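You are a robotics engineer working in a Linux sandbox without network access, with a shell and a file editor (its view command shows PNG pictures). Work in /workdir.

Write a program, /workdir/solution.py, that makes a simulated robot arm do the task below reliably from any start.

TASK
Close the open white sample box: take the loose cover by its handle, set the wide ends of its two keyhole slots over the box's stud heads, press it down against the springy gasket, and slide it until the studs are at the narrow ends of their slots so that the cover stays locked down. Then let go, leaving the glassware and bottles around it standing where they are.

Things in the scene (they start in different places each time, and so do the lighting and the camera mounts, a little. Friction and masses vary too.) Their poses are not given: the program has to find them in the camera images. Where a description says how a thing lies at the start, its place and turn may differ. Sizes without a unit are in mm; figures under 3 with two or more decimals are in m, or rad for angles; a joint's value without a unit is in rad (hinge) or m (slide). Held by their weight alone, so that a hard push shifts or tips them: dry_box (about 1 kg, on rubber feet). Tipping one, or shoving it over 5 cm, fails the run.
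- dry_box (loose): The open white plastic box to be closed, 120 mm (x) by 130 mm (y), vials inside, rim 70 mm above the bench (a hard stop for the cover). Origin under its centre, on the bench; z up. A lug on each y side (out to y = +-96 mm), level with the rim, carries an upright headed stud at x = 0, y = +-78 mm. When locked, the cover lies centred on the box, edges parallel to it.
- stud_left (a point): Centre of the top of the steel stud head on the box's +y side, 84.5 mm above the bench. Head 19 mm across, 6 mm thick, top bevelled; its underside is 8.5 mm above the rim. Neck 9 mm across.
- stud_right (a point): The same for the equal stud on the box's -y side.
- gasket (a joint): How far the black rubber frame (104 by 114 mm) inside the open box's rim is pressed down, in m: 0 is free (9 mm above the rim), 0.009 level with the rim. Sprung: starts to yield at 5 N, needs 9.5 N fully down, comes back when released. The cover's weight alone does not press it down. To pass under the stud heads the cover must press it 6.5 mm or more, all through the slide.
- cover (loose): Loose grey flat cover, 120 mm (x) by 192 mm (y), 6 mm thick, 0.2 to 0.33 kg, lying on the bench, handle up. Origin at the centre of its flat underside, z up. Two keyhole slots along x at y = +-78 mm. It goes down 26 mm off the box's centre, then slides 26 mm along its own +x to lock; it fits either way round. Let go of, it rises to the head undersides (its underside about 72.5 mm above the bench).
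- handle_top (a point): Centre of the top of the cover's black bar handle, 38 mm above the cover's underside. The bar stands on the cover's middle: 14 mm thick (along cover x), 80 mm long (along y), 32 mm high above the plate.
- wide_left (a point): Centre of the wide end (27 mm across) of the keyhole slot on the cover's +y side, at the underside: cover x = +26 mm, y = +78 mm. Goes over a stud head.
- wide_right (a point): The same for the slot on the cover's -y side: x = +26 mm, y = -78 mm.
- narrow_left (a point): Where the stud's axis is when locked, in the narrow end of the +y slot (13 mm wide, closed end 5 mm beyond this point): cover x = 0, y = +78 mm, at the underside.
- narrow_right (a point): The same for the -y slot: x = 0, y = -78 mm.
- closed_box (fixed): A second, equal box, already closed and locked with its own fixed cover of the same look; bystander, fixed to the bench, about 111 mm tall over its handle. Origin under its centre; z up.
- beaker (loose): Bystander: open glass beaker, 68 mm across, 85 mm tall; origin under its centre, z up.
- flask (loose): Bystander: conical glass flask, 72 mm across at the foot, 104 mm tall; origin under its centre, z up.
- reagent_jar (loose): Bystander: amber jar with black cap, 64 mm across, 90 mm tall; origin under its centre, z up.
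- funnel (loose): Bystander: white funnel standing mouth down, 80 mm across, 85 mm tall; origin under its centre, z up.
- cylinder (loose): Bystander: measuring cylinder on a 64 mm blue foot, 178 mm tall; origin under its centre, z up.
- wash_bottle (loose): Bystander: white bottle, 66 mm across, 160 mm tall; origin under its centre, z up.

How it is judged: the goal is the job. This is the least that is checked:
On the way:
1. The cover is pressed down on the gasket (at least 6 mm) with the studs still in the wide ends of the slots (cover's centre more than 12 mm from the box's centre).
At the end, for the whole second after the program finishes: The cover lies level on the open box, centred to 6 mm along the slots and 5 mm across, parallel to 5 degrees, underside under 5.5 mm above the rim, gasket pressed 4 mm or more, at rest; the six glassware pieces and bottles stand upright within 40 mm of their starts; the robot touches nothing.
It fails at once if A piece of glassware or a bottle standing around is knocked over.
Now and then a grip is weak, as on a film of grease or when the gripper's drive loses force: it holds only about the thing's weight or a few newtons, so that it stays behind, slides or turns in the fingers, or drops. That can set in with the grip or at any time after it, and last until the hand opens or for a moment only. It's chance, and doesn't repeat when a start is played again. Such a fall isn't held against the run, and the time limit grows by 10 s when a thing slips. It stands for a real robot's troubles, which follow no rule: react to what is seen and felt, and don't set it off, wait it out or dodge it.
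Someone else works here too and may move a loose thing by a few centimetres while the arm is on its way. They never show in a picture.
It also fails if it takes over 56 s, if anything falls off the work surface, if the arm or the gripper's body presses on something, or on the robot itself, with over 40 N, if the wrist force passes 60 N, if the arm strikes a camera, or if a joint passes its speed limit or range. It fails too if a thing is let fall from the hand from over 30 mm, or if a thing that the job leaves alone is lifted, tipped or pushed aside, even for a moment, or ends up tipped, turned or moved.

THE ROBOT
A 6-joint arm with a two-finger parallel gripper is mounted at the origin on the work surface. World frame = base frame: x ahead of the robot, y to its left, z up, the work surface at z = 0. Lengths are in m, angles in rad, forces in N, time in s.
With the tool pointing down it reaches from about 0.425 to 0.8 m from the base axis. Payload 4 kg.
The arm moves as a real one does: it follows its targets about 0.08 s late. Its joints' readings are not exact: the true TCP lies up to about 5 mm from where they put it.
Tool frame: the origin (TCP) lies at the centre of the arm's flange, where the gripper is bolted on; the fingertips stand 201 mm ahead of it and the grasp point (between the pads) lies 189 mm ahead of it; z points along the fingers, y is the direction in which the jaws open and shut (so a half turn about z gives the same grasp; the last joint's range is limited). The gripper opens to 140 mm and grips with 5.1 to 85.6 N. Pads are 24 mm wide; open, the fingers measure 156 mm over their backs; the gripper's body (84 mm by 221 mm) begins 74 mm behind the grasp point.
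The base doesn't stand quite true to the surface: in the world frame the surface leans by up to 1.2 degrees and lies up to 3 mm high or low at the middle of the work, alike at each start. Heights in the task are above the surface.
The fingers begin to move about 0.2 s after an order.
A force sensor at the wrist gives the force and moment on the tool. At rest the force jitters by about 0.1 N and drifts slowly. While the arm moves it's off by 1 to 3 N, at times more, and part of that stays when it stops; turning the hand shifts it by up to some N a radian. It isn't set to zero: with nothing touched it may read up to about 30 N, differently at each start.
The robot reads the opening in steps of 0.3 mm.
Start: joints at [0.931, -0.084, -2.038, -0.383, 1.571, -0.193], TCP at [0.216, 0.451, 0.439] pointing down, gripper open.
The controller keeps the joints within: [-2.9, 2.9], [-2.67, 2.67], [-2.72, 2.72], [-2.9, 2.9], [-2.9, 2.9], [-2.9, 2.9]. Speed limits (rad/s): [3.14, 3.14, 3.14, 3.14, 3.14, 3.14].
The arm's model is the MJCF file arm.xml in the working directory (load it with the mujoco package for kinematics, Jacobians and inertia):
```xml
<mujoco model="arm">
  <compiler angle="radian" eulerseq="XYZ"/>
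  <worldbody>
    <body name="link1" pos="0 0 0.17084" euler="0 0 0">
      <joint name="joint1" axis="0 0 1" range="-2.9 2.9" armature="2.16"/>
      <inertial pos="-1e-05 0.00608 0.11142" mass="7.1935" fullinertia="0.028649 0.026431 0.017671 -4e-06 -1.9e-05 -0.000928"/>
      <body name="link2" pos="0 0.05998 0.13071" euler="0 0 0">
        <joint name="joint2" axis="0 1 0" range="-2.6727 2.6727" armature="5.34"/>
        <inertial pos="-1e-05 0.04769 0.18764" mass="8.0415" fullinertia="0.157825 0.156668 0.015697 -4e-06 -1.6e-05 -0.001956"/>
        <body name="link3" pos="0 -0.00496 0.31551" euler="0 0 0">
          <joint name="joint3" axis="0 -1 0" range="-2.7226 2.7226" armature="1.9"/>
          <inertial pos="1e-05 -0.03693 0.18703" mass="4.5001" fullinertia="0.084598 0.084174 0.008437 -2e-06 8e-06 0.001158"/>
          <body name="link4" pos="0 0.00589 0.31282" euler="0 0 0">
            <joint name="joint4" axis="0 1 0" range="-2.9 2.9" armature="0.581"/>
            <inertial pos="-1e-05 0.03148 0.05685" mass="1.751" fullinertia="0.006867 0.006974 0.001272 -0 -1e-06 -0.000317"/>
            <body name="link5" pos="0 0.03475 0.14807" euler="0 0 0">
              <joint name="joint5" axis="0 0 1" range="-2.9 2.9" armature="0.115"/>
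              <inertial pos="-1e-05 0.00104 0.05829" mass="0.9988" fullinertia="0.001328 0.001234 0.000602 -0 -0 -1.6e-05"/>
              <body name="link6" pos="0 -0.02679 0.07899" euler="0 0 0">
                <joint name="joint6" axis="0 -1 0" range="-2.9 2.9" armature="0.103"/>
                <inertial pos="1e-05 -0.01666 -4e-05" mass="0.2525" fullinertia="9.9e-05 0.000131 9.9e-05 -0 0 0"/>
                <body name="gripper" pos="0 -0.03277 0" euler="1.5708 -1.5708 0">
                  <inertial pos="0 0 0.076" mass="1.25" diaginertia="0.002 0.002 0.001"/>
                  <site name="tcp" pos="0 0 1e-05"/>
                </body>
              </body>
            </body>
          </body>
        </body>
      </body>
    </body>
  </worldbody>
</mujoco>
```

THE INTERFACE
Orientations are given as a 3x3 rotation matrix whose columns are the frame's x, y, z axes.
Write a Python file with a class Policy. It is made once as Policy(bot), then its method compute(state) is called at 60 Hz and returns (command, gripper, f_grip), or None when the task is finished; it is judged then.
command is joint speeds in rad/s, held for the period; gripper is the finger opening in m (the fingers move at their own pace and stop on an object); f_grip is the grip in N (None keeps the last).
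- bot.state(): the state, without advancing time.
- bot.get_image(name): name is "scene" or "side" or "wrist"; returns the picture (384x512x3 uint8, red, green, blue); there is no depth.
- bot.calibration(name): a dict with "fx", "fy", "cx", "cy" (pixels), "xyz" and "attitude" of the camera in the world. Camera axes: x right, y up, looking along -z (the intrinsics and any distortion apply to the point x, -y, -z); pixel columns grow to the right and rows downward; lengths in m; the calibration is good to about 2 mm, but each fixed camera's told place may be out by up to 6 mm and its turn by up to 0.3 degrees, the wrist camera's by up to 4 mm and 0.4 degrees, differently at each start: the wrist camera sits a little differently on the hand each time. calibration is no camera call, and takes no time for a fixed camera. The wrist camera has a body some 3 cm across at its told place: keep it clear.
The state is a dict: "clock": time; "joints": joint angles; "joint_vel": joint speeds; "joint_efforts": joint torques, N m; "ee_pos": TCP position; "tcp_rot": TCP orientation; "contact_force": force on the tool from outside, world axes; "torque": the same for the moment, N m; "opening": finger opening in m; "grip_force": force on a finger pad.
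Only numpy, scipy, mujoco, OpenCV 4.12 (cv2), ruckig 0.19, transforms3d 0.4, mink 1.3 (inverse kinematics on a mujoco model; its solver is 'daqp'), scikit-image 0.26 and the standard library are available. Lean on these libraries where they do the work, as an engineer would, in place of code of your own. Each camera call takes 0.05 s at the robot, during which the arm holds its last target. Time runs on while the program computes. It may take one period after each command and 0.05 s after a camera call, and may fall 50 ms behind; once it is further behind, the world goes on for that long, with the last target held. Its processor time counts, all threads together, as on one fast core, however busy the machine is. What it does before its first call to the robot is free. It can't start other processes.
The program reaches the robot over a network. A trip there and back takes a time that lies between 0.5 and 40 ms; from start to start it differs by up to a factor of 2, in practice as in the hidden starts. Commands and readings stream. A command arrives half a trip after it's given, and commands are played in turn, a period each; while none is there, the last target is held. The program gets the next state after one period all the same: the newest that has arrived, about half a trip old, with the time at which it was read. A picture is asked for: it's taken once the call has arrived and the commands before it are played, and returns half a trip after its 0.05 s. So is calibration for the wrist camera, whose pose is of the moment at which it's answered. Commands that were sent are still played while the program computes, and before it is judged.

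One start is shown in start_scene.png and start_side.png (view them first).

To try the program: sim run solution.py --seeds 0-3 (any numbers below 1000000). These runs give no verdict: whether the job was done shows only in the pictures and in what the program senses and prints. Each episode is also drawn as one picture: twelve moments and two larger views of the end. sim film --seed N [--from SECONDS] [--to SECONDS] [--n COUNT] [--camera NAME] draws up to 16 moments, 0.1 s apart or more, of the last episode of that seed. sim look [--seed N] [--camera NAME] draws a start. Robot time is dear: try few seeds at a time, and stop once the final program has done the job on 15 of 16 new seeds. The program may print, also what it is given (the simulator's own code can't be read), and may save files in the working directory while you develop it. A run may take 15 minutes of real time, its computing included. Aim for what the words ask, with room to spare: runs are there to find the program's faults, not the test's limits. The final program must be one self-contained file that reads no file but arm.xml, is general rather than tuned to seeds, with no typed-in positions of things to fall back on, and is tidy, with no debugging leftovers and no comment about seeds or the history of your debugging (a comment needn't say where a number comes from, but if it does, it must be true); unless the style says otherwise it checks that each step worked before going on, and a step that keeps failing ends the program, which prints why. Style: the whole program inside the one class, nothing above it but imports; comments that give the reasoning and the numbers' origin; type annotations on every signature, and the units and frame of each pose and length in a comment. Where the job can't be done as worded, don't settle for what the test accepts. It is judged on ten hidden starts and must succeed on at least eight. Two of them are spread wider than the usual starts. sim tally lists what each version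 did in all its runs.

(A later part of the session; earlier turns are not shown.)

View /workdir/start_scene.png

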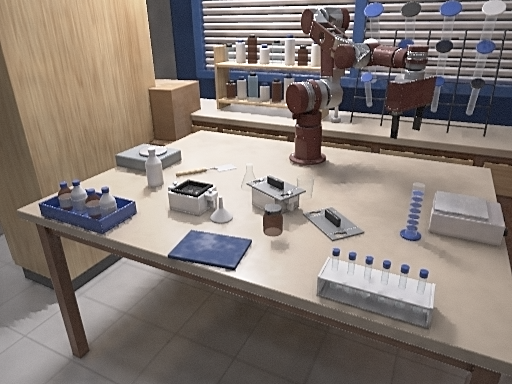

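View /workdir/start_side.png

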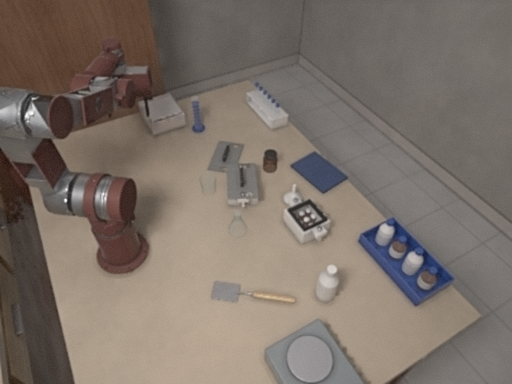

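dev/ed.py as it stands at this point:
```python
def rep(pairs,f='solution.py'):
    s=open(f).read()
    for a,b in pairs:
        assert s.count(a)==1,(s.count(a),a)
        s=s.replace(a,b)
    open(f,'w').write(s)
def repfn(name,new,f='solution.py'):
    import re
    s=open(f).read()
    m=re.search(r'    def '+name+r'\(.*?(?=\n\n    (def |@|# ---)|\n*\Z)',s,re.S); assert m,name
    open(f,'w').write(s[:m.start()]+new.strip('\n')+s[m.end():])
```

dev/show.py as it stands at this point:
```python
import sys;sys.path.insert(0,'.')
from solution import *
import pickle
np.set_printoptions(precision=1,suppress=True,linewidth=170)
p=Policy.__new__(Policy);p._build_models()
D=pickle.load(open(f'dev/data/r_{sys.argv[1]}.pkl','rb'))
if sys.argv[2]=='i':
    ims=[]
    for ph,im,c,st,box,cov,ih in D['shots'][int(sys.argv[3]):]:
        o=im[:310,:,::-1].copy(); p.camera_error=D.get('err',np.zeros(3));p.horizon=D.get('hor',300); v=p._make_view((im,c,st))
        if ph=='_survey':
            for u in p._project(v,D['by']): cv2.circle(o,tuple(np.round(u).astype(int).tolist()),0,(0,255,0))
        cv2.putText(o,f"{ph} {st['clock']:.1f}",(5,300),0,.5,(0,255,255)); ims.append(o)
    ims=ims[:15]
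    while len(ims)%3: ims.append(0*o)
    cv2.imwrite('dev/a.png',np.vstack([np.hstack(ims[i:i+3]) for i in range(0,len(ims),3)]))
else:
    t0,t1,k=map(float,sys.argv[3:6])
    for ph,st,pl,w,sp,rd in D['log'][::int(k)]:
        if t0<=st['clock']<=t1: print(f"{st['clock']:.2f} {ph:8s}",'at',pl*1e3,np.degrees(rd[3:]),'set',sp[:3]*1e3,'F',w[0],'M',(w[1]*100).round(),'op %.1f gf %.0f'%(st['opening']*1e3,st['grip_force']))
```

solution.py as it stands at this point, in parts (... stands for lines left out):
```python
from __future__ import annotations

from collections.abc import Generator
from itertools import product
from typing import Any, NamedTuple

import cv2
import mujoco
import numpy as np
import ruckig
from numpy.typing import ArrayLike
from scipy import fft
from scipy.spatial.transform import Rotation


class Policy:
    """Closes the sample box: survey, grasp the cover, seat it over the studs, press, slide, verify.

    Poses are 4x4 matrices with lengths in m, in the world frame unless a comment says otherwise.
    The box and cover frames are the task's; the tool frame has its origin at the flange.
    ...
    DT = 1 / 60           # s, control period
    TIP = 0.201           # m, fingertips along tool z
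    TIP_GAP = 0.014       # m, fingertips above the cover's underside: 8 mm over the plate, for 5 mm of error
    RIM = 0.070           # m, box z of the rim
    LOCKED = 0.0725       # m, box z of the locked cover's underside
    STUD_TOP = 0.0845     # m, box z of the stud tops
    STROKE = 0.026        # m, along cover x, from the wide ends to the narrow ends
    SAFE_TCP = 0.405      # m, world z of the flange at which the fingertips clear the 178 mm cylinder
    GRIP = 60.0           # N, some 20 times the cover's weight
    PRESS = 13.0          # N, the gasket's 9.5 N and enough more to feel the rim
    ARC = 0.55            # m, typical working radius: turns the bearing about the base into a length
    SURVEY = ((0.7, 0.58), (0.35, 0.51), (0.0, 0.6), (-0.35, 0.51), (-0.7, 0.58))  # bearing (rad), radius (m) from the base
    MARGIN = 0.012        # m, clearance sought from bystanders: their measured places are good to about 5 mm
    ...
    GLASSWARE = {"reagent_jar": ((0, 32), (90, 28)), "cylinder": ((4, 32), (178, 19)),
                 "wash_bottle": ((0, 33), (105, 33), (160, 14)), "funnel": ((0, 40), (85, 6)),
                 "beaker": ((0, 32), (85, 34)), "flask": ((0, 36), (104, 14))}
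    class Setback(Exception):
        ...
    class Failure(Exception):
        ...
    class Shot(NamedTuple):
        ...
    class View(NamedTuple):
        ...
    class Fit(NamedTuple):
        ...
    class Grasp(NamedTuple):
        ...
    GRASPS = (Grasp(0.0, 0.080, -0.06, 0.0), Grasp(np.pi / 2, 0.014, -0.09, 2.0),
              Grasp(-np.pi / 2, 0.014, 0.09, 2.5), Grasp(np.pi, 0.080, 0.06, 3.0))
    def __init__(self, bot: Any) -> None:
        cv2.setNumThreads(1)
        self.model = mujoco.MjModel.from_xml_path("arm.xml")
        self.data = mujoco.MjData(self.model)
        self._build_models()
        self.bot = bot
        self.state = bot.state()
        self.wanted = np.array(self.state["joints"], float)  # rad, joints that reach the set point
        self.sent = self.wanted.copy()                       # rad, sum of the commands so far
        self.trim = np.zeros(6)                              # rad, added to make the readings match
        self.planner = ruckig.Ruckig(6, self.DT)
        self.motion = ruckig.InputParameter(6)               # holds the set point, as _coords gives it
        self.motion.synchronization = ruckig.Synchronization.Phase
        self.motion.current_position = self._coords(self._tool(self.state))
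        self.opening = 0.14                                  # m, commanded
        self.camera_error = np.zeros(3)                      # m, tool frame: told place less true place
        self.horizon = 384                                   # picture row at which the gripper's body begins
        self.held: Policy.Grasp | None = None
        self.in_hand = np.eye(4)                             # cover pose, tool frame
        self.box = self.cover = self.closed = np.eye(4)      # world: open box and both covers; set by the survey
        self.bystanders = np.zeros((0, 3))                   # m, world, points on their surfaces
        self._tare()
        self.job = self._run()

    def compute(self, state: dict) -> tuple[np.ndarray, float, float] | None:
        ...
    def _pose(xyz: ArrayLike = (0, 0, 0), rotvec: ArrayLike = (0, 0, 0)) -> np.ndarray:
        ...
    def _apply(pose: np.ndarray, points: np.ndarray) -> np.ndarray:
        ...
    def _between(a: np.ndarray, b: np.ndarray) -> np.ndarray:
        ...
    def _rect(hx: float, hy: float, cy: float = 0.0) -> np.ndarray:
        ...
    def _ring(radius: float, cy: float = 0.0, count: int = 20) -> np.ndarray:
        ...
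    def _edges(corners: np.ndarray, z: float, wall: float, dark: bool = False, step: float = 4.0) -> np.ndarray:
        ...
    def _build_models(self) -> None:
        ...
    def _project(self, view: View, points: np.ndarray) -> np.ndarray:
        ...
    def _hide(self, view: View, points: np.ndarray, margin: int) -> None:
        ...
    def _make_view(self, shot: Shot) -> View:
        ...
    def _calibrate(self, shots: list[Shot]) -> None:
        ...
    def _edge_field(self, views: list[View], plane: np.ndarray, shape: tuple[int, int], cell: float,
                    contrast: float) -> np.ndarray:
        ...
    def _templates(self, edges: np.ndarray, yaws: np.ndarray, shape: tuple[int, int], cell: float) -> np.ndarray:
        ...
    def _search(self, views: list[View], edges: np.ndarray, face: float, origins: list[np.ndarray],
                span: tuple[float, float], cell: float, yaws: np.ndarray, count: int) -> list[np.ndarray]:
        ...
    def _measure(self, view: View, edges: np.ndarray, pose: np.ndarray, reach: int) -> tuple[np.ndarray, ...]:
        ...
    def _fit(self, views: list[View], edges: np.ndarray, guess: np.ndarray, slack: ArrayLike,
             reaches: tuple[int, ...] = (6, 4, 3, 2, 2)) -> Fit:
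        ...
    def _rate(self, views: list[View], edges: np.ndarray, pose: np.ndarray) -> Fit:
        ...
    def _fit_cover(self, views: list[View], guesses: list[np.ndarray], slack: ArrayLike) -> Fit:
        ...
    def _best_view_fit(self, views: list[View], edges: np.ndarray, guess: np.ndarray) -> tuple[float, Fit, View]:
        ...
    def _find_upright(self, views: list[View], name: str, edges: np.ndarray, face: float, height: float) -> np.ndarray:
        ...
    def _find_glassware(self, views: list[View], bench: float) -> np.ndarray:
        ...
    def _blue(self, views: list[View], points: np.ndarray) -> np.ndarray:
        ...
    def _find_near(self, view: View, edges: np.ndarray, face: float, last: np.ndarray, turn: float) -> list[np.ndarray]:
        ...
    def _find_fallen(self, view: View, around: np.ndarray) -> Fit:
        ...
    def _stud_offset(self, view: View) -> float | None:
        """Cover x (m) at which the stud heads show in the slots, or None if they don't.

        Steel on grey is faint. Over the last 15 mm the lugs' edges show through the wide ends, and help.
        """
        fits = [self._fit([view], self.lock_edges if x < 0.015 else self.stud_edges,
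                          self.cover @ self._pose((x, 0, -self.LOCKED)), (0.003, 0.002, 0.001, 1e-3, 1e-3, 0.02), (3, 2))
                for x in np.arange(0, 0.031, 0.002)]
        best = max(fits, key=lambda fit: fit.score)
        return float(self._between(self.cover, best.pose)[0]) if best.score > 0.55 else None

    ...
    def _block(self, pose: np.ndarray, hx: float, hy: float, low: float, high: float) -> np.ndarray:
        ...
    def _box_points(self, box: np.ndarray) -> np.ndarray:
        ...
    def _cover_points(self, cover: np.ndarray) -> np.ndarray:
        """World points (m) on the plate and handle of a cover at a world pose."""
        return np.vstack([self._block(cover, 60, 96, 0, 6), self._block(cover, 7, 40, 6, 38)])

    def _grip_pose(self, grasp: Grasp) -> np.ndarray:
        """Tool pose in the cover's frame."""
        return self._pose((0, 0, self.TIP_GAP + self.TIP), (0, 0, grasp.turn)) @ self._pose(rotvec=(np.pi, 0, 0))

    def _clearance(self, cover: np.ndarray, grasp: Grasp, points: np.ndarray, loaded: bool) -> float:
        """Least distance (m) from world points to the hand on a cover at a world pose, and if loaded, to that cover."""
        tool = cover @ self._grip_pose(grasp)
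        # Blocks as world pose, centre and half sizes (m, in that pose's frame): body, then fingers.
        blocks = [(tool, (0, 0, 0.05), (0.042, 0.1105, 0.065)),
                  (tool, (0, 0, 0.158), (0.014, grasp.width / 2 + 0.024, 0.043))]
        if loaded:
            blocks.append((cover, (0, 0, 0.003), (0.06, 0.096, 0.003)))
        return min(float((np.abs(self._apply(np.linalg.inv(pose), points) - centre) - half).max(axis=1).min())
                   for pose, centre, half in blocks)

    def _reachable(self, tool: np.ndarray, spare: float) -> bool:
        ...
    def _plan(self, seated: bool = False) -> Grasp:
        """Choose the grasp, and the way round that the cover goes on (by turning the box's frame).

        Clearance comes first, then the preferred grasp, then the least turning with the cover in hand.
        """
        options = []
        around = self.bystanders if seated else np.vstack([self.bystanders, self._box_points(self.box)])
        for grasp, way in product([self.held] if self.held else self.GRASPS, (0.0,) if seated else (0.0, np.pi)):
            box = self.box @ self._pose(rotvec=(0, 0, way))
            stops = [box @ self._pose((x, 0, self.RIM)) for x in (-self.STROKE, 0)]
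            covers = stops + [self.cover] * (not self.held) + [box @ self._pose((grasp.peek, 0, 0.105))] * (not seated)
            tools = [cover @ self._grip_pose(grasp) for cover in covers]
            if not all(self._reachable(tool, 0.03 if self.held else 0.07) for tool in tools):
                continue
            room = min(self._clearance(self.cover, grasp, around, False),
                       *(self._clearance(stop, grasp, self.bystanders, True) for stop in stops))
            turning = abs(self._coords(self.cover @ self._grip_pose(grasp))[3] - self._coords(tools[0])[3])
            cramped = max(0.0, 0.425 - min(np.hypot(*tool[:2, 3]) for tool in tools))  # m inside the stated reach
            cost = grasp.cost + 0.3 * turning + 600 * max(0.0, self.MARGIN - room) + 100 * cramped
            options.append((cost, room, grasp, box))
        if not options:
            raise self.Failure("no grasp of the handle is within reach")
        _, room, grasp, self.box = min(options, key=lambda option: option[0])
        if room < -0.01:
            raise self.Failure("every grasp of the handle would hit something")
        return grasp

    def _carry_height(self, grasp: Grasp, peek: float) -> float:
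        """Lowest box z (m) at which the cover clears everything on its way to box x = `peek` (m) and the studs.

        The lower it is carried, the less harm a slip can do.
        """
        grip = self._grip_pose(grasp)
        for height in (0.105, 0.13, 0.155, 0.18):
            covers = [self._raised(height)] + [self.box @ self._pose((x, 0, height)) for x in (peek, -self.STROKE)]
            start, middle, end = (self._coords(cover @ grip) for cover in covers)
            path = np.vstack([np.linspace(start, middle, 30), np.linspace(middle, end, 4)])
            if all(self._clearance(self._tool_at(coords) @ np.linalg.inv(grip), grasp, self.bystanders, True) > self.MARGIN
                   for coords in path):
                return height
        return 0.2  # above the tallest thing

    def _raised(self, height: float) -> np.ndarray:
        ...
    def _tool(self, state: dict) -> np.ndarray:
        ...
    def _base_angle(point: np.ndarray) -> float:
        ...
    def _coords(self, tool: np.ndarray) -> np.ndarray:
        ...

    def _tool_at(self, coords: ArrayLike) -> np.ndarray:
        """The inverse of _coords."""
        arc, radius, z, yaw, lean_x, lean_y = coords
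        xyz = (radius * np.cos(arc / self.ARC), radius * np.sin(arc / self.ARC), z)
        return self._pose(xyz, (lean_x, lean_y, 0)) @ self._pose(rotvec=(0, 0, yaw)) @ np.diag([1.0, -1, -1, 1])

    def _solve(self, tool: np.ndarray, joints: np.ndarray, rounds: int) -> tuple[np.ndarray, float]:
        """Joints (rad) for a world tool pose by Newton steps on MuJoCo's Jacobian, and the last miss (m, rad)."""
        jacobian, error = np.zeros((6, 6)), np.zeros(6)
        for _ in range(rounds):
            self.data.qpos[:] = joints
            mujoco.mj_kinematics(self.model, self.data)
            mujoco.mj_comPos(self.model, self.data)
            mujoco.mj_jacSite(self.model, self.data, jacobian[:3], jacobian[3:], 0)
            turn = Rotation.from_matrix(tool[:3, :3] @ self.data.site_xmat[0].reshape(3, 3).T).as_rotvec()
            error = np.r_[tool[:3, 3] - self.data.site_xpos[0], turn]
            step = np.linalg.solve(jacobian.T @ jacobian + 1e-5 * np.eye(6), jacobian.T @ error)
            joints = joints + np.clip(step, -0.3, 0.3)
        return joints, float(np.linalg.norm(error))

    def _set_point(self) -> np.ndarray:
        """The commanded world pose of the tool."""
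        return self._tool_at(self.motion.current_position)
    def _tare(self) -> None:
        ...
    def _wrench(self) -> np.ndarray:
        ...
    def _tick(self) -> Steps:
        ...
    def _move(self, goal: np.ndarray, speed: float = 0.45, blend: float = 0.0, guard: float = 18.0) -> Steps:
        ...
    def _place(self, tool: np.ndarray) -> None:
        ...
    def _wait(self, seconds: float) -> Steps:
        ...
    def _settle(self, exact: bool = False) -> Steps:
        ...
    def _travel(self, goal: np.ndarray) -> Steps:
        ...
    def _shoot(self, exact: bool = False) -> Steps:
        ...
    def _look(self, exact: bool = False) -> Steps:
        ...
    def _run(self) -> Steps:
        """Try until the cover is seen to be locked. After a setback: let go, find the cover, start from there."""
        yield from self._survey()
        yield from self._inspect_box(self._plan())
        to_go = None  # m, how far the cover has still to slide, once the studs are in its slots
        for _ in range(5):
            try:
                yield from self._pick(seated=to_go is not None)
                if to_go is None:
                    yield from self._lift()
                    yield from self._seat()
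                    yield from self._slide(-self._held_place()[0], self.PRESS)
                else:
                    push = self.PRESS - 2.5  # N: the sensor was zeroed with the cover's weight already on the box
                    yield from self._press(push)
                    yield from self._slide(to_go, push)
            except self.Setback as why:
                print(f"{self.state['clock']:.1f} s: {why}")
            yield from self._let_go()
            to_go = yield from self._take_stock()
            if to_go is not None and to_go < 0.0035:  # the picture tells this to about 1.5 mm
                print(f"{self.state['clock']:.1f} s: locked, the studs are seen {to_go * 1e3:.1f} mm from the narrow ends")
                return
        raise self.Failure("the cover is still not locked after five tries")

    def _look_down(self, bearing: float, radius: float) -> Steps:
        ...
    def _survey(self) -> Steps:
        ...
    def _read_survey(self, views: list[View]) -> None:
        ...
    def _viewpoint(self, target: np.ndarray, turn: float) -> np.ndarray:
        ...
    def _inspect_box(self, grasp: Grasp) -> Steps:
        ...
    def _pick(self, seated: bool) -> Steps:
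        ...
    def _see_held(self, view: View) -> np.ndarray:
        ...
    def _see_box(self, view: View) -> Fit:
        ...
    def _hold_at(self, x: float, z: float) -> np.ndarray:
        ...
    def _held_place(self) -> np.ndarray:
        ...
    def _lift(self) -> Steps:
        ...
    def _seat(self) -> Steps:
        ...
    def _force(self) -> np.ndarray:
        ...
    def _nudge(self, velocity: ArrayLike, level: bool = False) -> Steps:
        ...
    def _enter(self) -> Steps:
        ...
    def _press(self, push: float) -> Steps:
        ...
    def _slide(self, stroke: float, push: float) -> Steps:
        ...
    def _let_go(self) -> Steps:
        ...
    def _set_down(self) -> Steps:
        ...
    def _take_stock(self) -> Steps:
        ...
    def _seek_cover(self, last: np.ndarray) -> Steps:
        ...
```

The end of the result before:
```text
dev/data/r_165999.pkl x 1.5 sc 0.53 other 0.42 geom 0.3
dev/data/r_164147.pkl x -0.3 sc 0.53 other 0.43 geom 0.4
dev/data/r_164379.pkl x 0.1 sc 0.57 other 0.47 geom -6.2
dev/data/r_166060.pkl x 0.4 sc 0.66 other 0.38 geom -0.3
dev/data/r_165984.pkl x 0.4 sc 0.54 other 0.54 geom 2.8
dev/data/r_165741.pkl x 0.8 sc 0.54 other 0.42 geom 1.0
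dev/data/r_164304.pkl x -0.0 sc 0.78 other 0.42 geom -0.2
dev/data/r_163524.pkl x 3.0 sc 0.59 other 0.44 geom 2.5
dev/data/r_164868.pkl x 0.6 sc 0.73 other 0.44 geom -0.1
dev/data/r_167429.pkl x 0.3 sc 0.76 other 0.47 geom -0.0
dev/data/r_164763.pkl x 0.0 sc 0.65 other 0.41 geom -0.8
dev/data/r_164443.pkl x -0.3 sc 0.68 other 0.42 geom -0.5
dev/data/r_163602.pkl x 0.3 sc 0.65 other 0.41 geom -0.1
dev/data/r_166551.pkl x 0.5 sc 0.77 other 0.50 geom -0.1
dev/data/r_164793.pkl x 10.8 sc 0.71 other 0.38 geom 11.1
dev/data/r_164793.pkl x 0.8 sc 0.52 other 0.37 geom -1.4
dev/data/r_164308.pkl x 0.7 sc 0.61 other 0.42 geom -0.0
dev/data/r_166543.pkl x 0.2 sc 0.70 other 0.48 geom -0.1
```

```bash
cd /workdir; python - <<'E'
import sys;sys.path.insert(0,'dev')
from ed import *
repfn('_solve','''
    def _solve(self, tool: np.ndarray, joints: np.ndarray, rounds: int) -> tuple[np.ndarray, float]:
        """Joints (rad) for a world tool pose, starting from `joints`, and what is still missed (m, rad)."""
        self.arm.update(np.clip(joints, *self.model.jnt_range.T))
        self.task.set_target(mink.SE3.from_matrix(tool))
        for _ in range(rounds):
            self.arm.integrate_inplace(mink.solve_ik(self.arm, [self.task], 1.0, "daqp", damping=1e-6, limits=self.limits), 1.0)
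            miss = float(np.linalg.norm(self.task.compute_error(self.arm)))
            if miss < 2e-5:
                break
        return self.arm.q.copy(), miss
''')
rep([("        self.data = mujoco.MjData(self.model)\n","""        self.arm = mink.Configuration(self.model)
        self.task = mink.FrameTask("tcp", "site", position_cost=1.0, orientation_cost=1.0, lm_damping=0.1)
        self.limits = [mink.ConfigurationLimit(self.model)]
"""),("import mujoco\n","import mink\nimport mujoco\n"),("from scipy.spatial.transform import Rotation\n",""),
("best.score > 0.55 else","best.score > 0.5 else"),
("""            if to_go is not None and to_go < 0.0035:  # the picture tells this to about 1.5 mm
""","""            # The picture tells this to about 1 mm. Another slide takes 10 s; with no time for one, 5 mm
            # short still has the necks well inside the 12 mm long narrow parts.
            if to_go is not None and to_go < (0.0025 if self.state["clock"] < 44 else 0.005):
"""),
("""points: np.ndarray, loaded: bool) -> float:
        \"\"\"Least distance (m) from world points to the hand on a cover at a world pose, and if loaded, to that cover.\"\"\"""",
"""points: np.ndarray, plate: float) -> float:
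        \"\"\"Least distance (m) from world points to the hand on a cover at a world pose.

        The cover counts too, as a slab that reaches `plate` (m) down from its top face, unless that is 0.
        \"\"\""""),
("""        if loaded:
            blocks.append((cover, (0, 0, 0.003), (0.06, 0.096, 0.003)))""","""        if plate:
            blocks.append((cover, (0, 0, 0.006 - plate / 2), (0.06, 0.096, plate / 2)))"""),
("around, False)","around, 0.0)"),("self._clearance(stop, grasp, self.bystanders, True)","self._clearance(stop, grasp, self.bystanders, 0.006)"),
("self.bystanders, True) > self.MARGIN","self.bystanders, 0.02) > self.MARGIN"),
("The lower it is carried, the less harm a slip can do.","The lower it is carried, the less harm a fall can do; 14 mm are allowed for it to sag or swing."),
("(0.105, 0.13, 0.155, 0.18)","(0.11, 0.125, 0.14, 0.165, 0.19)"),("return 0.2  # above","return 0.21  # above"),("(grasp.peek, 0, 0.105)","(grasp.peek, 0, 0.11)"),
])
E
python - <<'E'
import sys,time;sys.path.insert(0,'.')
from solution import *
class B:
    def state(s): return dict(joints=np.array([0.931,-0.084,-2.038,-0.383,1.571,-0.193]),ee_pos=np.array([.216,.451,.439]),tcp_rot=np.array([[.432,.902,0],[.902,-.432,0],[0,0,-1]]),contact_force=np.zeros(3),torque=np.zeros(3))
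p=Policy(B()); t=time.time();n=0
for r in (.35,.4,.45,.6,.75,.8,.86):
    row=''
    for yaw in np.linspace(-3.1,3.1,32):
        for lean in (0,.5): row+='#' if p._reachable(p._tool_at((.2,r,.22,yaw,lean,0)),.07) else '.'; n+=1
    print(r,row[::2],row[1::2])
print((time.time()-t)/n)
E
python dev/show.py 163524 l 19.5 26 15; cat solution.py
```

```text
0.35 ................................ ................................
0.4 ..#############################. ..############################..
0.45 ...############################. ..#############################.
0.6 ...############################. ...############################.
0.75 ...############################. ...############################.
0.8 ...############################. ...############################.
0.86 ...############################. ...############################.
0.0007789363818509239
19.52 _seat    at [-25.2  -0.2  75.4] [ 0.1 -0.1 -0. ] set [-26.   -0.   73.3] F [-1.5  0.2  5.9] M [ 29. -11.  11.] op 79.5 gf 60
19.77 _seat    at [-25.8  -0.4  72.1] [ 0.1 -0.  -0. ] set [-26.   -0.   71.4] F [ 0.6 -0.6  5.5] M [11.  5.  1.] op 79.8 gf 31
20.02 _seat    at [-25.9  -0.4  70.8] [ 0.1 -0.  -0. ] set [-26.   -0.   70.1] F [ 0.3 -0.6  5.9] M [5. 6. 1.] op 79.8 gf 31
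20.27 _seat    at [-26.   -0.4  69.4] [ 0.1 -0.  -0. ] set [-26.   -0.   68.9] F [ 0.5 -0.4  6.1] M [-7. 11.  1.] op 79.8 gf 31
20.52 _seat    at [-26.   -0.3  68.2] [ 0.1 -0.  -0. ] set [-26.   -0.   67.6] F [-0.1 -1.   6.4] M [3. 8. 1.] op 79.8 gf 31
20.77 _seat    at [-26.   -0.3  67. ] [ 0.1 -0.  -0. ] set [-26.   -0.   66.3] F [-0.5 -1.1  7.4] M [ 4. 10.  1.] op 79.8 gf 31
21.02 _seat    at [-25.9  -0.3  65.8] [ 0.1 -0.  -0. ] set [-26.   -0.   65.1] F [-0.8 -0.9  7.8] M [-3. 10.  0.] op 79.8 gf 31
21.27 _seat    at [-25.9  -0.3  64.5] [ 0.1 -0.  -0. ] set [-26.   -0.   63.8] F [-1.1 -1.3  8.2] M [ 4. 10.  0.] op 79.8 gf 31
21.52 _seat    at [-25.9  -0.3  63.3] [ 0.1 -0.  -0. ] set [-26.   -0.   62.6] F [-1.5 -1.3  9. ] M [4. 8. 0.] op 79.8 gf 31
21.77 _seat    at [-25.4  -0.3  62.7] [ 0.1 -0.1 -0. ] set [-26.   -0.   61.3] F [-2.4 -0.8 11.1] M [ 9. 10.  0.] op 79.8 gf 31
22.02 _slide   at [-24.3  -0.4  62.6] [ 0.1 -0.3 -0. ] set [-24.5  -0.   60.7] F [-2.9 -0.2 15.4] M [11.  2.  1.] op 79.8 gf 31
22.27 _slide   at [-20.7  -0.4  62.7] [ 0.1 -0.3  0. ] set [-20.7  -0.   60.8] F [-2.5 -0.2 14.1] M [15.  7. -0.] op 79.8 gf 31
22.52 _slide   at [-17.6  -0.7  62.7] [ 0.1 -0.2  0. ] set [-17.   -0.   61.4] F [-7.4  0.1 17. ] M [20.  7. -2.] op 79.8 gf 65
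22.77 _slide   at [-14.2  -0.8  62.7] [ 0.1 -0.1 -0. ] set [-13.2  -0.   61.8] F [-6.8  0.4 15.2] M [ 0.  5. -1.] op 79.8 gf 66
23.02 _slide   at [-10.7  -0.9  62.8] [ 0.1 -0.1 -0. ] set [-9.5 -0.  62.1] F [-7.  -0.4 14.2] M [11. -5. -0.] op 79.8 gf 66
23.27 _slide   at [-7.  -0.9 62.8] [ 0.1 -0.1 -0. ] set [-5.7 -0.  62.3] F [-6.8 -0.2 14.3] M [ 3. -5. -1.] op 79.8 gf 66
23.52 _slide   at [-3.6 -0.8 62.8] [ 0.1 -0.1 -0. ] set [-3.2 -0.  62.4] F [-6.7 -0.1 13.9] M [ 0. -4. -1.] op 79.8 gf 66
23.77 _slide   at [-2.5 -0.8 62.9] [ 0.1 -0.1 -0. ] set [-1.9 -0.  62.5] F [-6.5 -0.1 13.7] M [-2. -3. -1.] op 79.8 gf 66
24.02 _slide   at [-1.2 -0.8 62.9] [ 0.1 -0.1 -0. ] set [-0.7 -0.  62.6] F [-6.8 -0.4 13.5] M [  4. -11.  -2.] op 79.8 gf 66
24.27 _slide   at [-0.  -0.8 62.9] [ 0.1 -0.1 -0. ] set [ 0.6 -0.  62.6] F [-6.4  0.1 13.8] M [-6. -4. -2.] op 79.8 gf 66
24.52 _slide   at [ 1.2 -0.8 62.9] [ 0.1 -0.  -0. ] set [ 1.8 -0.  62.7] F [-6.5 -0.6 13.4] M [ 5. -7. -3.] op 79.8 gf 66
24.77 _slide   at [ 2.4 -0.8 62.9] [ 0.1 -0.  -0. ] set [ 3.1 -0.  62.8] F [-6.7 -0.2 13.6] M [ -2. -11.  -2.] op 79.8 gf 66
25.02 _let_go  at [ 3.3 -0.8 63. ] [ 0.1 -0.  -0. ] set [ 2.1 -0.  63.7] F [-2.3 -1.2 10.7] M [-4. -5. -1.] op 79.8 gf 65
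25.27 _let_go  at [ 3.2 -0.8 64.5] [ 0.1 -0.  -0. ] set [ 3.6 -0.  65.7] F [ 1.1 -2.3  8.6] M [-13. -15.  -0.] op 79.8 gf 65
25.52 _let_go  at [ 3.  -0.7 65.5] [ 0.2  0.1 -0. ] set [ 3.8 -0.  66.8] F [ 4.6 -3.5  2. ] M [-34. -36.   3.] op 79.8 gf 66
25.77 _let_go  at [ 3.7  3.6 65.9] [0.5 0.  0.2] set [ 3.8 -0.  66.9] F [0.4 2.3 5.6] M [-15.   5.   2.] op 100.7 gf 1
from __future__ import annotations

from collections.abc import Generator
from itertools import product
from typing import Any, NamedTuple

import cv2
import mink
import mujoco
import numpy as np
import ruckig
from numpy.typing import ArrayLike
from scipy import fft


class Policy:
    """Closes the sample box: survey, grasp the cover, seat it over the studs, press, slide, verify.

    Poses are 4x4 matrices with lengths in m, in the world frame unless a comment says otherwise.
    The box and cover frames are the task's; the tool frame has its origin at the flange.
    The steps are generators that yield one command per control period.

    The arm and the wrist camera are each off by some mm, more than the keyholes allow. So the held
    cover and the box are measured in the same picture, where those errors cancel, and the last
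    millimetres of pressing and sliding are found by force.
    """

    Steps = Generator[tuple[np.ndarray, float, float], None, Any]

    DT = 1 / 60           # s, control period
    TIP = 0.201           # m, fingertips along tool z
    TIP_GAP = 0.014       # m, fingertips above the cover's underside: 8 mm over the plate, for 5 mm of error
    RIM = 0.070           # m, box z of the rim
    LOCKED = 0.0725       # m, box z of the locked cover's underside
    STUD_TOP = 0.0845     # m, box z of the stud tops
    STROKE = 0.026        # m, along cover x, from the wide ends to the narrow ends
    SAFE_TCP = 0.405      # m, world z of the flange at which the fingertips clear the 178 mm cylinder
    GRIP = 60.0           # N, some 20 times the cover's weight
    PRESS = 13.0          # N, the gasket's 9.5 N and enough more to feel the rim
    ARC = 0.55            # m, typical working radius: turns the bearing about the base into a length
    SURVEY = ((0.7, 0.58), (0.35, 0.51), (0.0, 0.6), (-0.35, 0.51), (-0.7, 0.58))  # bearing (rad), radius (m) from the base
    MARGIN = 0.012        # m, clearance sought from bystanders: their measured places are good to about 5 mm

    # Bystanders as rings (height above the bench, radius), mm, the most distinct first. Widest
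    # diameters and heights are the task's; necks, caps and shoulders were measured in pictures.
    GLASSWARE = {"reagent_jar": ((0, 32), (90, 28)), "cylinder": ((4, 32), (178, 19)),
                 "wash_bottle": ((0, 33), (105, 33), (160, 14)), "funnel": ((0, 40), (85, 6)),
                 "beaker": ((0, 32), (85, 34)), "flask": ((0, 36), (104, 14))}

    class Setback(Exception):
        """A step did not work; the job lets go, looks again and retries."""

    class Failure(Exception):
        """The job cannot go on."""

    class Shot(NamedTuple):
        image: np.ndarray  # the wrist camera's picture, as it came
        calibration: dict  # as told
        state: dict

    class View(NamedTuple):
        image: np.ndarray       # two channels: relative brightness, and log of red over blue
        free: np.ndarray        # 1 where the picture is not masked out
        projection: np.ndarray  # 3x4, world (m) to pixels
        eye: np.ndarray         # m, camera centre, world
        tool: np.ndarray        # tool pose at the time, world

    class Fit(NamedTuple):
        pose: np.ndarray  # world
        score: float      # share of the visible model edges found within a pixel
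        count: int        # number of visible model edges

    class Grasp(NamedTuple):
        turn: float   # rad, tool x about cover z, from cover x
        width: float  # m, the handle between the pads
        peek: float   # m, box x of the held cover's centre at which the camera sees the box past it
        cost: float   # order of preference

    # Gripping the bar by its ends keeps the gripper's long body over the cover, clear of bottles,
    # and with turn 0 the camera sees both keyholes. The others serve where that one can't be reached.
    GRASPS = (Grasp(0.0, 0.080, -0.06, 0.0), Grasp(np.pi / 2, 0.014, -0.09, 2.0),
              Grasp(-np.pi / 2, 0.014, 0.09, 2.5), Grasp(np.pi, 0.080, 0.06, 3.0))

    def __init__(self, bot: Any) -> None:
        cv2.setNumThreads(1)
        self.model = mujoco.MjModel.from_xml_path("arm.xml")
        self.arm = mink.Configuration(self.model)
        self.task = mink.FrameTask("tcp", "site", position_cost=1.0, orientation_cost=1.0, lm_damping=0.1)
        self.limits = [mink.ConfigurationLimit(self.model)]
        self._build_models()
        self.bot = bot
        self.state = bot.state()
        self.wanted = np.array(self.state["joints"], float)  # rad, joints that reach the set point
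        self.sent = self.wanted.copy()                       # rad, sum of the commands so far
        self.trim = np.zeros(6)                              # rad, added to make the readings match
        self.planner = ruckig.Ruckig(6, self.DT)
        self.motion = ruckig.InputParameter(6)               # holds the set point, as _coords gives it
        self.motion.synchronization = ruckig.Synchronization.Phase
        self.motion.current_position = self._coords(self._tool(self.state))
        self.opening = 0.14                                  # m, commanded
        self.camera_error = np.zeros(3)                      # m, tool frame: told place less true place
        self.horizon = 384                                   # picture row at which the gripper's body begins
        self.held: Policy.Grasp | None = None
        self.in_hand = np.eye(4)                             # cover pose, tool frame
        self.box = self.cover = self.closed = np.eye(4)      # world: open box and both covers; set by the survey
        self.bystanders = np.zeros((0, 3))                   # m, world, points on their surfaces
        self._tare()
        self.job = self._run()

    def compute(self, state: dict) -> tuple[np.ndarray, float, float] | None:
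        self.state = state
        try:
            return next(self.job, None)
        except (self.Failure, self.Setback) as why:  # a setback gets this far only from a step with no retry
            print(f"Giving up: {why}")
            return None

    # ------------------------------------------------------------------ geometry

    @staticmethod
    def _pose(xyz: ArrayLike = (0, 0, 0), rotvec: ArrayLike = (0, 0, 0)) -> np.ndarray:
        """4x4 pose from a position (m) and a rotation vector (rad), both in the parent frame."""
        pose = np.eye(4)
        pose[:3, :3] = cv2.Rodrigues(np.asarray(rotvec, float))[0]
        pose[:3, 3] = xyz
        return pose

    @staticmethod
    def _apply(pose: np.ndarray, points: np.ndarray) -> np.ndarray:
        """Points (m) of a pose's own frame, expressed in its parent frame."""
        return points @ pose[:3, :3].T + pose[:3, 3]

    @staticmethod
    def _between(a: np.ndarray, b: np.ndarray) -> np.ndarray:
        """Pose b in the frame of pose a, as position (m) and rotation vector (rad)."""
        rel = np.linalg.inv(a) @ b
        return np.r_[rel[:3, 3], cv2.Rodrigues(rel[:3, :3])[0].ravel()]

    @staticmethod
    def _rect(hx: float, hy: float, cy: float = 0.0) -> np.ndarray:
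        """Anticlockwise corners of a rectangle with half sizes hx, hy about (0, cy); any unit."""
        return np.array([(hx, cy - hy), (hx, cy + hy), (-hx, cy + hy), (-hx, cy - hy)], float)

    @staticmethod
    def _ring(radius: float, cy: float = 0.0, count: int = 20) -> np.ndarray:
        """Anticlockwise points on a circle about (0, cy); any unit."""
        angle = np.arange(count) * 2 * np.pi / count
        return np.c_[radius * np.cos(angle), cy + radius * np.sin(angle)]

    @staticmethod
    def _edges(corners: np.ndarray, z: float, wall: float, dark: bool = False, step: float = 4.0) -> np.ndarray:
        """Sample the outline of a flat face that has its material on the left (mm in, m out).

        Rows, in the thing's own frame: x, y, z, outward normal x, y, height of the wall below the
        edge, and 1 if the face is known to be darker than what surrounds it.
        """
        rows = []
        for a, b in zip(corners, np.roll(corners, -1, axis=0)):
            length = np.linalg.norm(b - a)
            count = max(1, round(length / step))
            nx, ny = (b - a)[1] / length, -(b - a)[0] / length
            for t in (np.arange(count) + 0.5) / count:
                rows.append([*(a + t * (b - a)) / 1e3, z / 1e3, nx, ny, wall / 1e3, dark])
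        return np.array(rows)

    def _build_models(self) -> None:
        """Edge models (m, each thing's own frame) from sizes in mm.

        The sizes are the task's, except for the keyhole's octagonal outline, the gasket's 10 mm
        frame and the lugs' 42 mm width, which were measured in rectified wrist pictures.
        """
        half = np.array([(-5, 6.5), (12, 6.5), (18.5, 13.5), (33.5, 13.5), (39.5, 7.5)])
        keyhole = np.vstack([half, half[::-1] * (1, -1)])  # clockwise: the material is outside
        self.slot_edges = np.vstack([self._edges(keyhole + (0, y), 6, 6, step=3) for y in (78, -78)])
        self.cover_edges = np.vstack([self._edges(self._rect(60, 96), 6, 6), self.slot_edges,
                                      self._edges(self._rect(7, 40), 36.5, 30.5)])  # below the bar's bevel
        self.stud_edges = np.vstack([self._edges(self._ring(9.5, y, 32), 82, 3.5) for y in (78, -78)])
        lugs = [(0.021, s * y, 0.07, 1, 0, 0, 0) for s in (1, -1) for y in np.linspace(0.072, 0.084, 14)]
        self.lock_edges = np.vstack([self.stud_edges, lugs])
        # The open fingertips, seen from the flange (tool frame turned over, origin at the tips): the
        # pads' inner edges and the fingers' front edges.
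        self.tip_edges = np.array([row for s in (1, -1) for row in
                                   [(x, s * 0.07, 0, 0, -s, 0, 1) for x in np.linspace(-0.009, 0.009, 10)]
                                   + [(0.012, s * y, 0, 1, 0, 0, 1) for y in np.linspace(0.073, 0.0765, 6)]])
        side = np.array([(60, 65), (21, 65), (21, 96), (-21, 96), (-21, 65), (-60, 65)], float)
        self.box_edges = np.vstack([self._edges(self._rect(52, 57), 79, 9, dark=True, step=2),
                                    self._edges(self._rect(42, 47)[::-1], 79, 70, dark=True),
                                    self._edges(np.vstack([side, -side]), 70, 70), self.stud_edges])

    # -------------------------------------------------------------------- vision

    def _project(self, view: View, points: np.ndarray) -> np.ndarray:
        """Pixels (column, row) of world points (m)."""
        image = points @ view.projection[:, :3].T + view.projection[:, 3]
        return image[..., :2] / image[..., 2:]

    def _hide(self, view: View, points: np.ndarray, margin: int) -> None:
        """Mark the hull of some world points (m), grown by a margin (pixels), as hidden."""
        hull = cv2.convexHull(np.round(self._project(view, points)).astype(np.int32))
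        cv2.fillConvexPoly(view.free, hull, 0)
        cv2.polylines(view.free, [hull], True, 0, 2 * margin)

    def _make_view(self, shot: Shot) -> View:
        """Bundle a wrist picture with its geometry and mask out the gripper."""
        image, calibration, state = shot
        eye = calibration["xyz"] - state["tcp_rot"] @ self.camera_error  # m, world
< truncated lines 241-765 >
...urned as it will be for placing."""
        slack = (0.02, 0.02, 0.02, 0.03, 0.03, 0.1)
        for _ in range(3):
            yield from self._travel(self._viewpoint(self.box, grasp.turn))
            view = yield from self._look(exact=True)
            fit = max((self._fit([view], self.box_edges, guess, slack, (8, 6, 4, 3, 2, 2))
                       for guess in self._find_near(view, self.box_edges, 0.079, self.box, 0.6)),
                      key=lambda fit: fit.score * fit.count)
            if fit.score < 0.45:
                raise self.Failure("the open box is not where the survey saw it")
            shift, self.box = self._between(self.box, fit.pose), fit.pose
            if np.linalg.norm(shift[:2]) < 0.02:  # otherwise it was moved, and this was a poor view of it
                return

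    def _pick(self, seated: bool) -> Steps:
        """Hover over the handle until the picture agrees with the hand's place, then grip it."""
        grasp = self._plan(seated)
        for _ in range(4):
            self.opening = grasp.width + 0.03  # 15 mm a side, and the fingers' backs stay inside the studs
            yield from self._travel(self.cover @ self._pose((0, 0, 0.05)) @ self._grip_pose(grasp))
            view = yield from self._look(exact=True)
            fit = self._fit_cover([view], self._find_near(view, self.cover_edges, 0.006, self.cover, 0.6),
                                  (0.02, 0.02, 0.015, 0.03, 0.03, 0.1))
            if fit.score < 0.55:
                raise self.Setback("the cover is not where it was")
            shift, self.cover = self._between(self.cover, fit.pose), fit.pose
            if np.linalg.norm(shift[:2]) < 0.012 and abs(shift[5]) < 0.08:
                break
            grasp = self._plan(seated)
        else:
            raise self.Setback("the cover does not stay put")
        yield from self._move(self.cover @ self._pose((0, 0, 0.03)) @ self._grip_pose(grasp), 0.1, blend=0.25)
        try:
            yield from self._move(self.cover @ self._grip_pose(grasp), 0.06, guard=8.0)
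        except self.Setback:
            if self._between(self.cover, self._set_point())[2] > self.TIP + self.TIP_GAP + 0.012:
                raise  # on the handle's top, 24 mm short; any lower, the fingertips have only found the plate
            yield from self._move(self._set_point() @ self._pose((0, 0, -0.006)), 0.06, guard=30.0)
        yield from self._settle()
        self.opening = 0.0
        for _ in range(45):
            yield from self._tick()
            if self.state["grip_force"] > 0.5 * self.GRIP:
                break
        else:
            raise self.Setback("the grip did not build up")
        yield from self._wait(0.05)
        if abs(self.state["opening"] - grasp.width) > 0.005:
            raise self.Setback("the fingers did not close on the handle")
        self.held = grasp
        self.in_hand = np.linalg.inv(self._tool(self.state)) @ self.cover

    def _see_held(self, view: View) -> np.ndarray:
        """Update the cover's pose in the hand; returns how it has shifted there (m, rad, cover frame)."""
        guess = view.tool @ self.in_hand
        fit = self._fit([view], self.cover_edges, guess, (0.005, 0.005, 0.005, 0.005, 0.02, 0.03), (8, 5, 3, 2, 2))
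        if fit.score < 0.8:  # it may hang lower, and have swung about the jaws' axis through the pads
            pads = view.tool @ self._pose((0, 0, self.TIP - 0.012))
            guesses = [pads @ self._pose((0, 0, drop), (0, swing, 0)) @ np.linalg.inv(pads) @ guess
                       for drop in (0, 0.008, 0.016) for swing in (-0.3, -0.15, 0, 0.15, 0.3)]
            others = [self._fit([view], self.cover_edges, other, (0.02, 0.02, 0.02, 0.05, 0.1, 0.1), (10, 7, 5, 3, 2, 2))
                      for other in guesses]
            fit = max([fit] + [other for other in others if other.score > fit.score + 0.05], key=lambda fit: fit.score)
        if fit.score < 0.5:
            raise self.Setback("the cover has turned in the fingers")
        self.in_hand = np.linalg.inv(view.tool) @ fit.pose
        return self._between(guess, fit.pose)

    def _see_box(self, view: View) -> Fit:
        """The box from what shows of it past the held cover. It can only have slid, so its lean is kept."""
        self._hide(view, self._cover_points(view.tool @ self.in_hand), 5)
        return max((self._fit([view], self.box_edges, guess, (0.02, 0.02, 0.002, 0.001, 0.001, 0.1))
                    for guess in self._find_near(view, self.box_edges, 0.079, self.box, 0.42)),
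                   key=lambda fit: fit.score ** 2 * fit.count)

    def _hold_at(self, x: float, z: float) -> np.ndarray:
        """World tool pose that puts the held cover square over the box, at box x and z (m)."""
        return self.box @ self._pose((x, 0, z)) @ np.linalg.inv(self.in_hand)

    def _held_place(self) -> np.ndarray:
        """The held cover's position (m) in the box's frame, by the joint readings."""
        return self._between(self.box, self._tool(self.state) @ self.in_hand)[:3]

    def _lift(self) -> Steps:
        """Raise the cover by 12 mm and check that it came along."""
        yield from self._move(self._pose((0, 0, 0.012)) @ self._set_point(), 0.1)
        if self._see_held((yield from self._look()))[2] < -0.004:
            raise self.Setback("the cover did not rise with the hand")

    def _seat(self) -> Steps:
        """Carry the cover to the box, line its wide ends up with the studs, and press it onto the rim."""
        grasp, peek = self.held, self.held.peek
        for _ in range(6):
            self.cover = self._set_point() @ self.in_hand
            self._plan()  # the box may have been moved closer to something
            height = self._carry_height(grasp, peek)
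            yield from self._move(self._raised(height) @ np.linalg.inv(self.in_hand), 0.3, blend=0.2)
            yield from self._move(self._hold_at(peek, height), 0.3)
            view = yield from self._look()
            self._see_held(view)
            fit = self._see_box(view)
            shift = self._between(self.box, fit.pose)
            moved = np.linalg.norm(shift[:2]) > 0.012
            if fit.score < (0.75 if moved else 0.6) or fit.count < 60:  # a new place needs better evidence
                peek = 1.6 * grasp.peek if peek == grasp.peek else 0.4 * grasp.peek  # it may be hidden or out of view
                continue
            self.box, peek = fit.pose, grasp.peek
            if moved:
                continue  # this was a poor view of it
            yield from self._move(self._hold_at(-self.STROKE, height), 0.2, blend=0.25)
            yield from self._move(self._hold_at(-self.STROKE, self.STUD_TOP + 0.008), 0.15)
            view = yield from self._look(exact=True)
            self._see_held(view)
            fit = self._see_box(view)
            # With a peek from the far side, too little of the box shows from here to check.
            if peek < 0 and (fit.score < 0.5 or np.linalg.norm(self._between(self.box, fit.pose)[:2]) > 0.004):
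                continue
            yield from self._move(self._hold_at(-self.STROKE, self.STUD_TOP + 0.003), 0.05)
            yield from self._settle(exact=True)
            if (yield from self._enter()):
                yield from self._press(self.PRESS)
                return
        raise self.Setback("the slots would not line up with the studs")

    def _force(self) -> np.ndarray:
        """Force on the tool (N) along the box's axes."""
        return self._wrench()[0] @ self.box[:3, :3]

    def _nudge(self, velocity: ArrayLike, level: bool = False) -> Steps:
        """One period of moving the set point at a velocity (m/s) along the box's axes.

        With `level`, the cover also rolls about box x towards an even load. A roll of 0.8 degrees
        would leave one end too high to pass under its stud head, and the pictures give only half that.
        """
        centre = (self._set_point() @ self.in_hand)[:3, 3]  # m, world
        force, moment = self._wrench()
        roll = (moment + np.cross(self.state["ee_pos"] - centre, force)) @ self.box[:3, 0]  # N m, about the cover
        rate = np.clip(0.03 * (roll - np.clip(roll, -0.15, 0.15)), -0.015, 0.015) if level else 0.0  # rad/s
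        step = self._pose(centre + self.box[:3, :3] @ velocity * self.DT, self.box[:3, 0] * rate * self.DT)
        self._place(step @ self._pose(-centre) @ self._set_point())
        yield from self._tick()

    def _enter(self) -> Steps:
        """Lower the cover over the stud heads, down to 2.5 mm above the free gasket. False if it meets them."""
        for _ in range(120):
            if self._force()[2] > 4.0:
                break
            if self._held_place()[2] < self.RIM + 0.0115:
                return True
            yield from self._nudge((0, 0, -0.012))
        return False

    def _press(self, push: float) -> Steps:
        """Press the cover through the gasket's travel until the rim answers with `push` (N)."""
        for _ in range(300):
            height = self._held_place()[2]
            if self._force()[2] > push:
                if height > self.RIM + 0.005:
                    raise self.Setback("the cover stops short of the rim")
                return
            # The arm gives about 9 N/mm and lags 0.1 s, so the rim is met at no more than 5 mm/s.
            yield from self._nudge((0, 0, -0.012 if height > self.RIM + 0.004 else -0.005), level=True)
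        raise self.Setback("the rim was not felt")

    def _slide(self, stroke: float, push: float) -> Steps:
        """Slide the cover about `stroke` (m) along box x, pressing with `push` (N), until the studs stop it.

        The box's feet may hold only 3 N more than the gasket's drag, so the stop is felt for gently.
        """
        goal, drag = self._held_place() + (stroke, 0, 0), []  # m, box frame; N
        for _ in range(300):
            (to_go, aside, _), force = goal - self._held_place(), self._force()
            if to_go > 0.002 or not drag:
                drag.append(-force[0])
            elif -force[0] > max(drag[-20:]) + 2.5 or to_go < -0.003:
                return  # if no stop was felt the handle may have slipped, which the next look will show
            if force[0] < -18:
                raise self.Setback("the cover jammed while sliding")
            sink = np.clip(0.0005 * (force[2] - push), -0.004, 0.004)
            steer = np.clip(2.0 * aside + 0.0005 * force[1], -0.004, 0.004)  # the load bends the arm sideways
            yield from self._nudge((0.015 if to_go > 0.005 else 0.005, steer, sink), level=True)
        raise self.Setback("the slide did not end")

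    def _let_go(self) -> Steps:
        """Stop, see that the cover is borne by something, open the hand and draw it back."""
        held, self.held = self.held, None
        if held:
            self.cover = self._tool(self.state) @ self.in_hand
        coast = np.array(self.motion.current_position) + 0.27 * np.array(self.motion.current_velocity)  # braking way
        yield from self._move(self._tool_at(coast), guard=45.0)
        if held and abs(self.state["opening"] - held.width) < 0.006:
            if self._force()[2] < 3:
                yield from self._set_down()
            for _ in range(30):  # unload the sprung arm, or it drags the cover and box as the fingers open
                force = self._force()
                if force[2] < 6:
                    break
                yield from self._nudge((np.clip(0.003 * force[0], -0.015, 0.015), 0, 0.008))
        if self.opening == 0.0:
            self.opening = min(self.state["opening"] + 0.025, 0.14)
            for _ in range(60):
                yield from self._tick()
                if self.state["opening"] > self.opening - 0.01:
                    break
        yield from self._move(self._set_point() @ self._pose((0, 0, -0.04)), 0.2, blend=0.15, guard=45.0)
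        self.opening = 0.14

    def _set_down(self) -> Steps:
        """Lower the cover until something bears it, so that it is never let fall."""
        place = self._held_place()
        if np.linalg.norm(place[:2]) < 0.15 and place[2] > self.STUD_TOP + 0.015:  # not half over the box's edge
            yield from self._move(self._hold_at(-self.STROKE, place[2]), 0.2)
        yield from self._settle()
        for _ in range(420):
            if self._force()[2] > 4 or self._held_place()[2] < -0.004:
                break
            yield from self._nudge((0, 0, -0.03))
        self.cover = self._tool(self.state) @ self.in_hand

    def _take_stock(self) -> Steps:
        """Find the cover again. If the studs are in its slots, returns how far (m) it has still to slide."""
        bench = self._pose((*self.cover[:2, 3], self.box[2, 3]))  # world, under where the cover last was
        fit = view = None
        if np.linalg.norm(self._set_point()[:2, 3] - bench[:2, 3]) < 0.06:  # else it was lost on the move
            yield from self._travel(self._viewpoint(bench, self.motion.current_position[3]))
            view = yield from self._look()
            fit = self._fit_cover([view], self._find_near(view, self.cover_edges, 0.006, self.cover, 0.3),
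                                  (0.02, 0.02, 0.02, 0.1, 0.1, 0.1))
        if fit is None or fit.score < 0.7:
            fit, view = yield from self._seek_cover(bench[:3, 3])
        self.cover = fit.pose
        place = self._between(self.box, self.cover)
        if np.linalg.norm(place[:2]) > 0.06 or not self.RIM - 0.005 < place[2] < self.RIM + 0.012:
            return None
        to_go = self._stud_offset(view)
        if to_go is None:  # lying this low and this square, it must have the studs in its slots all the same
            square = abs(place[1]) < 0.006 and -0.032 < place[0] < 0.008 and np.linalg.norm(place[3:]) < 0.08
            return -float(place[0]) if square else None
        studs = np.linalg.inv(self.box) @ self.cover @ self._pose((to_go, 0, 0))  # box frame: the box may have shifted
        self.box = self.box @ self._pose((*studs[:2, 3], 0), (0, 0, np.arctan2(studs[1, 0], studs[0, 0])))
        return to_go

    def _seek_cover(self, last: np.ndarray) -> Steps:
        """Return the fit of a dropped cover and its view: first from over its last world position (m), then further off."""
        bearing = np.arctan2(last[1], last[0])
        radius = np.clip(np.hypot(*last[:2]), 0.5, 0.6)
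        yield from self._move(self._pose((0, 0, max(0.0, self.SAFE_TCP - self._set_point()[2, 3]))) @ self._set_point(), blend=0.2)
        for turn in (0.0, 0.3, -0.3):
            view = self._make_view((yield from self._look_down(bearing + turn, radius)))
            fit = self._find_fallen(view, (self._tool_at(((bearing + turn) * self.ARC, radius + 0.02, 0, 0, 0, 0)))[:2, 3])
            if fit.score > 0.7:
                return fit, view
        raise self.Failure("the cover can't be found again with its handle up")
```

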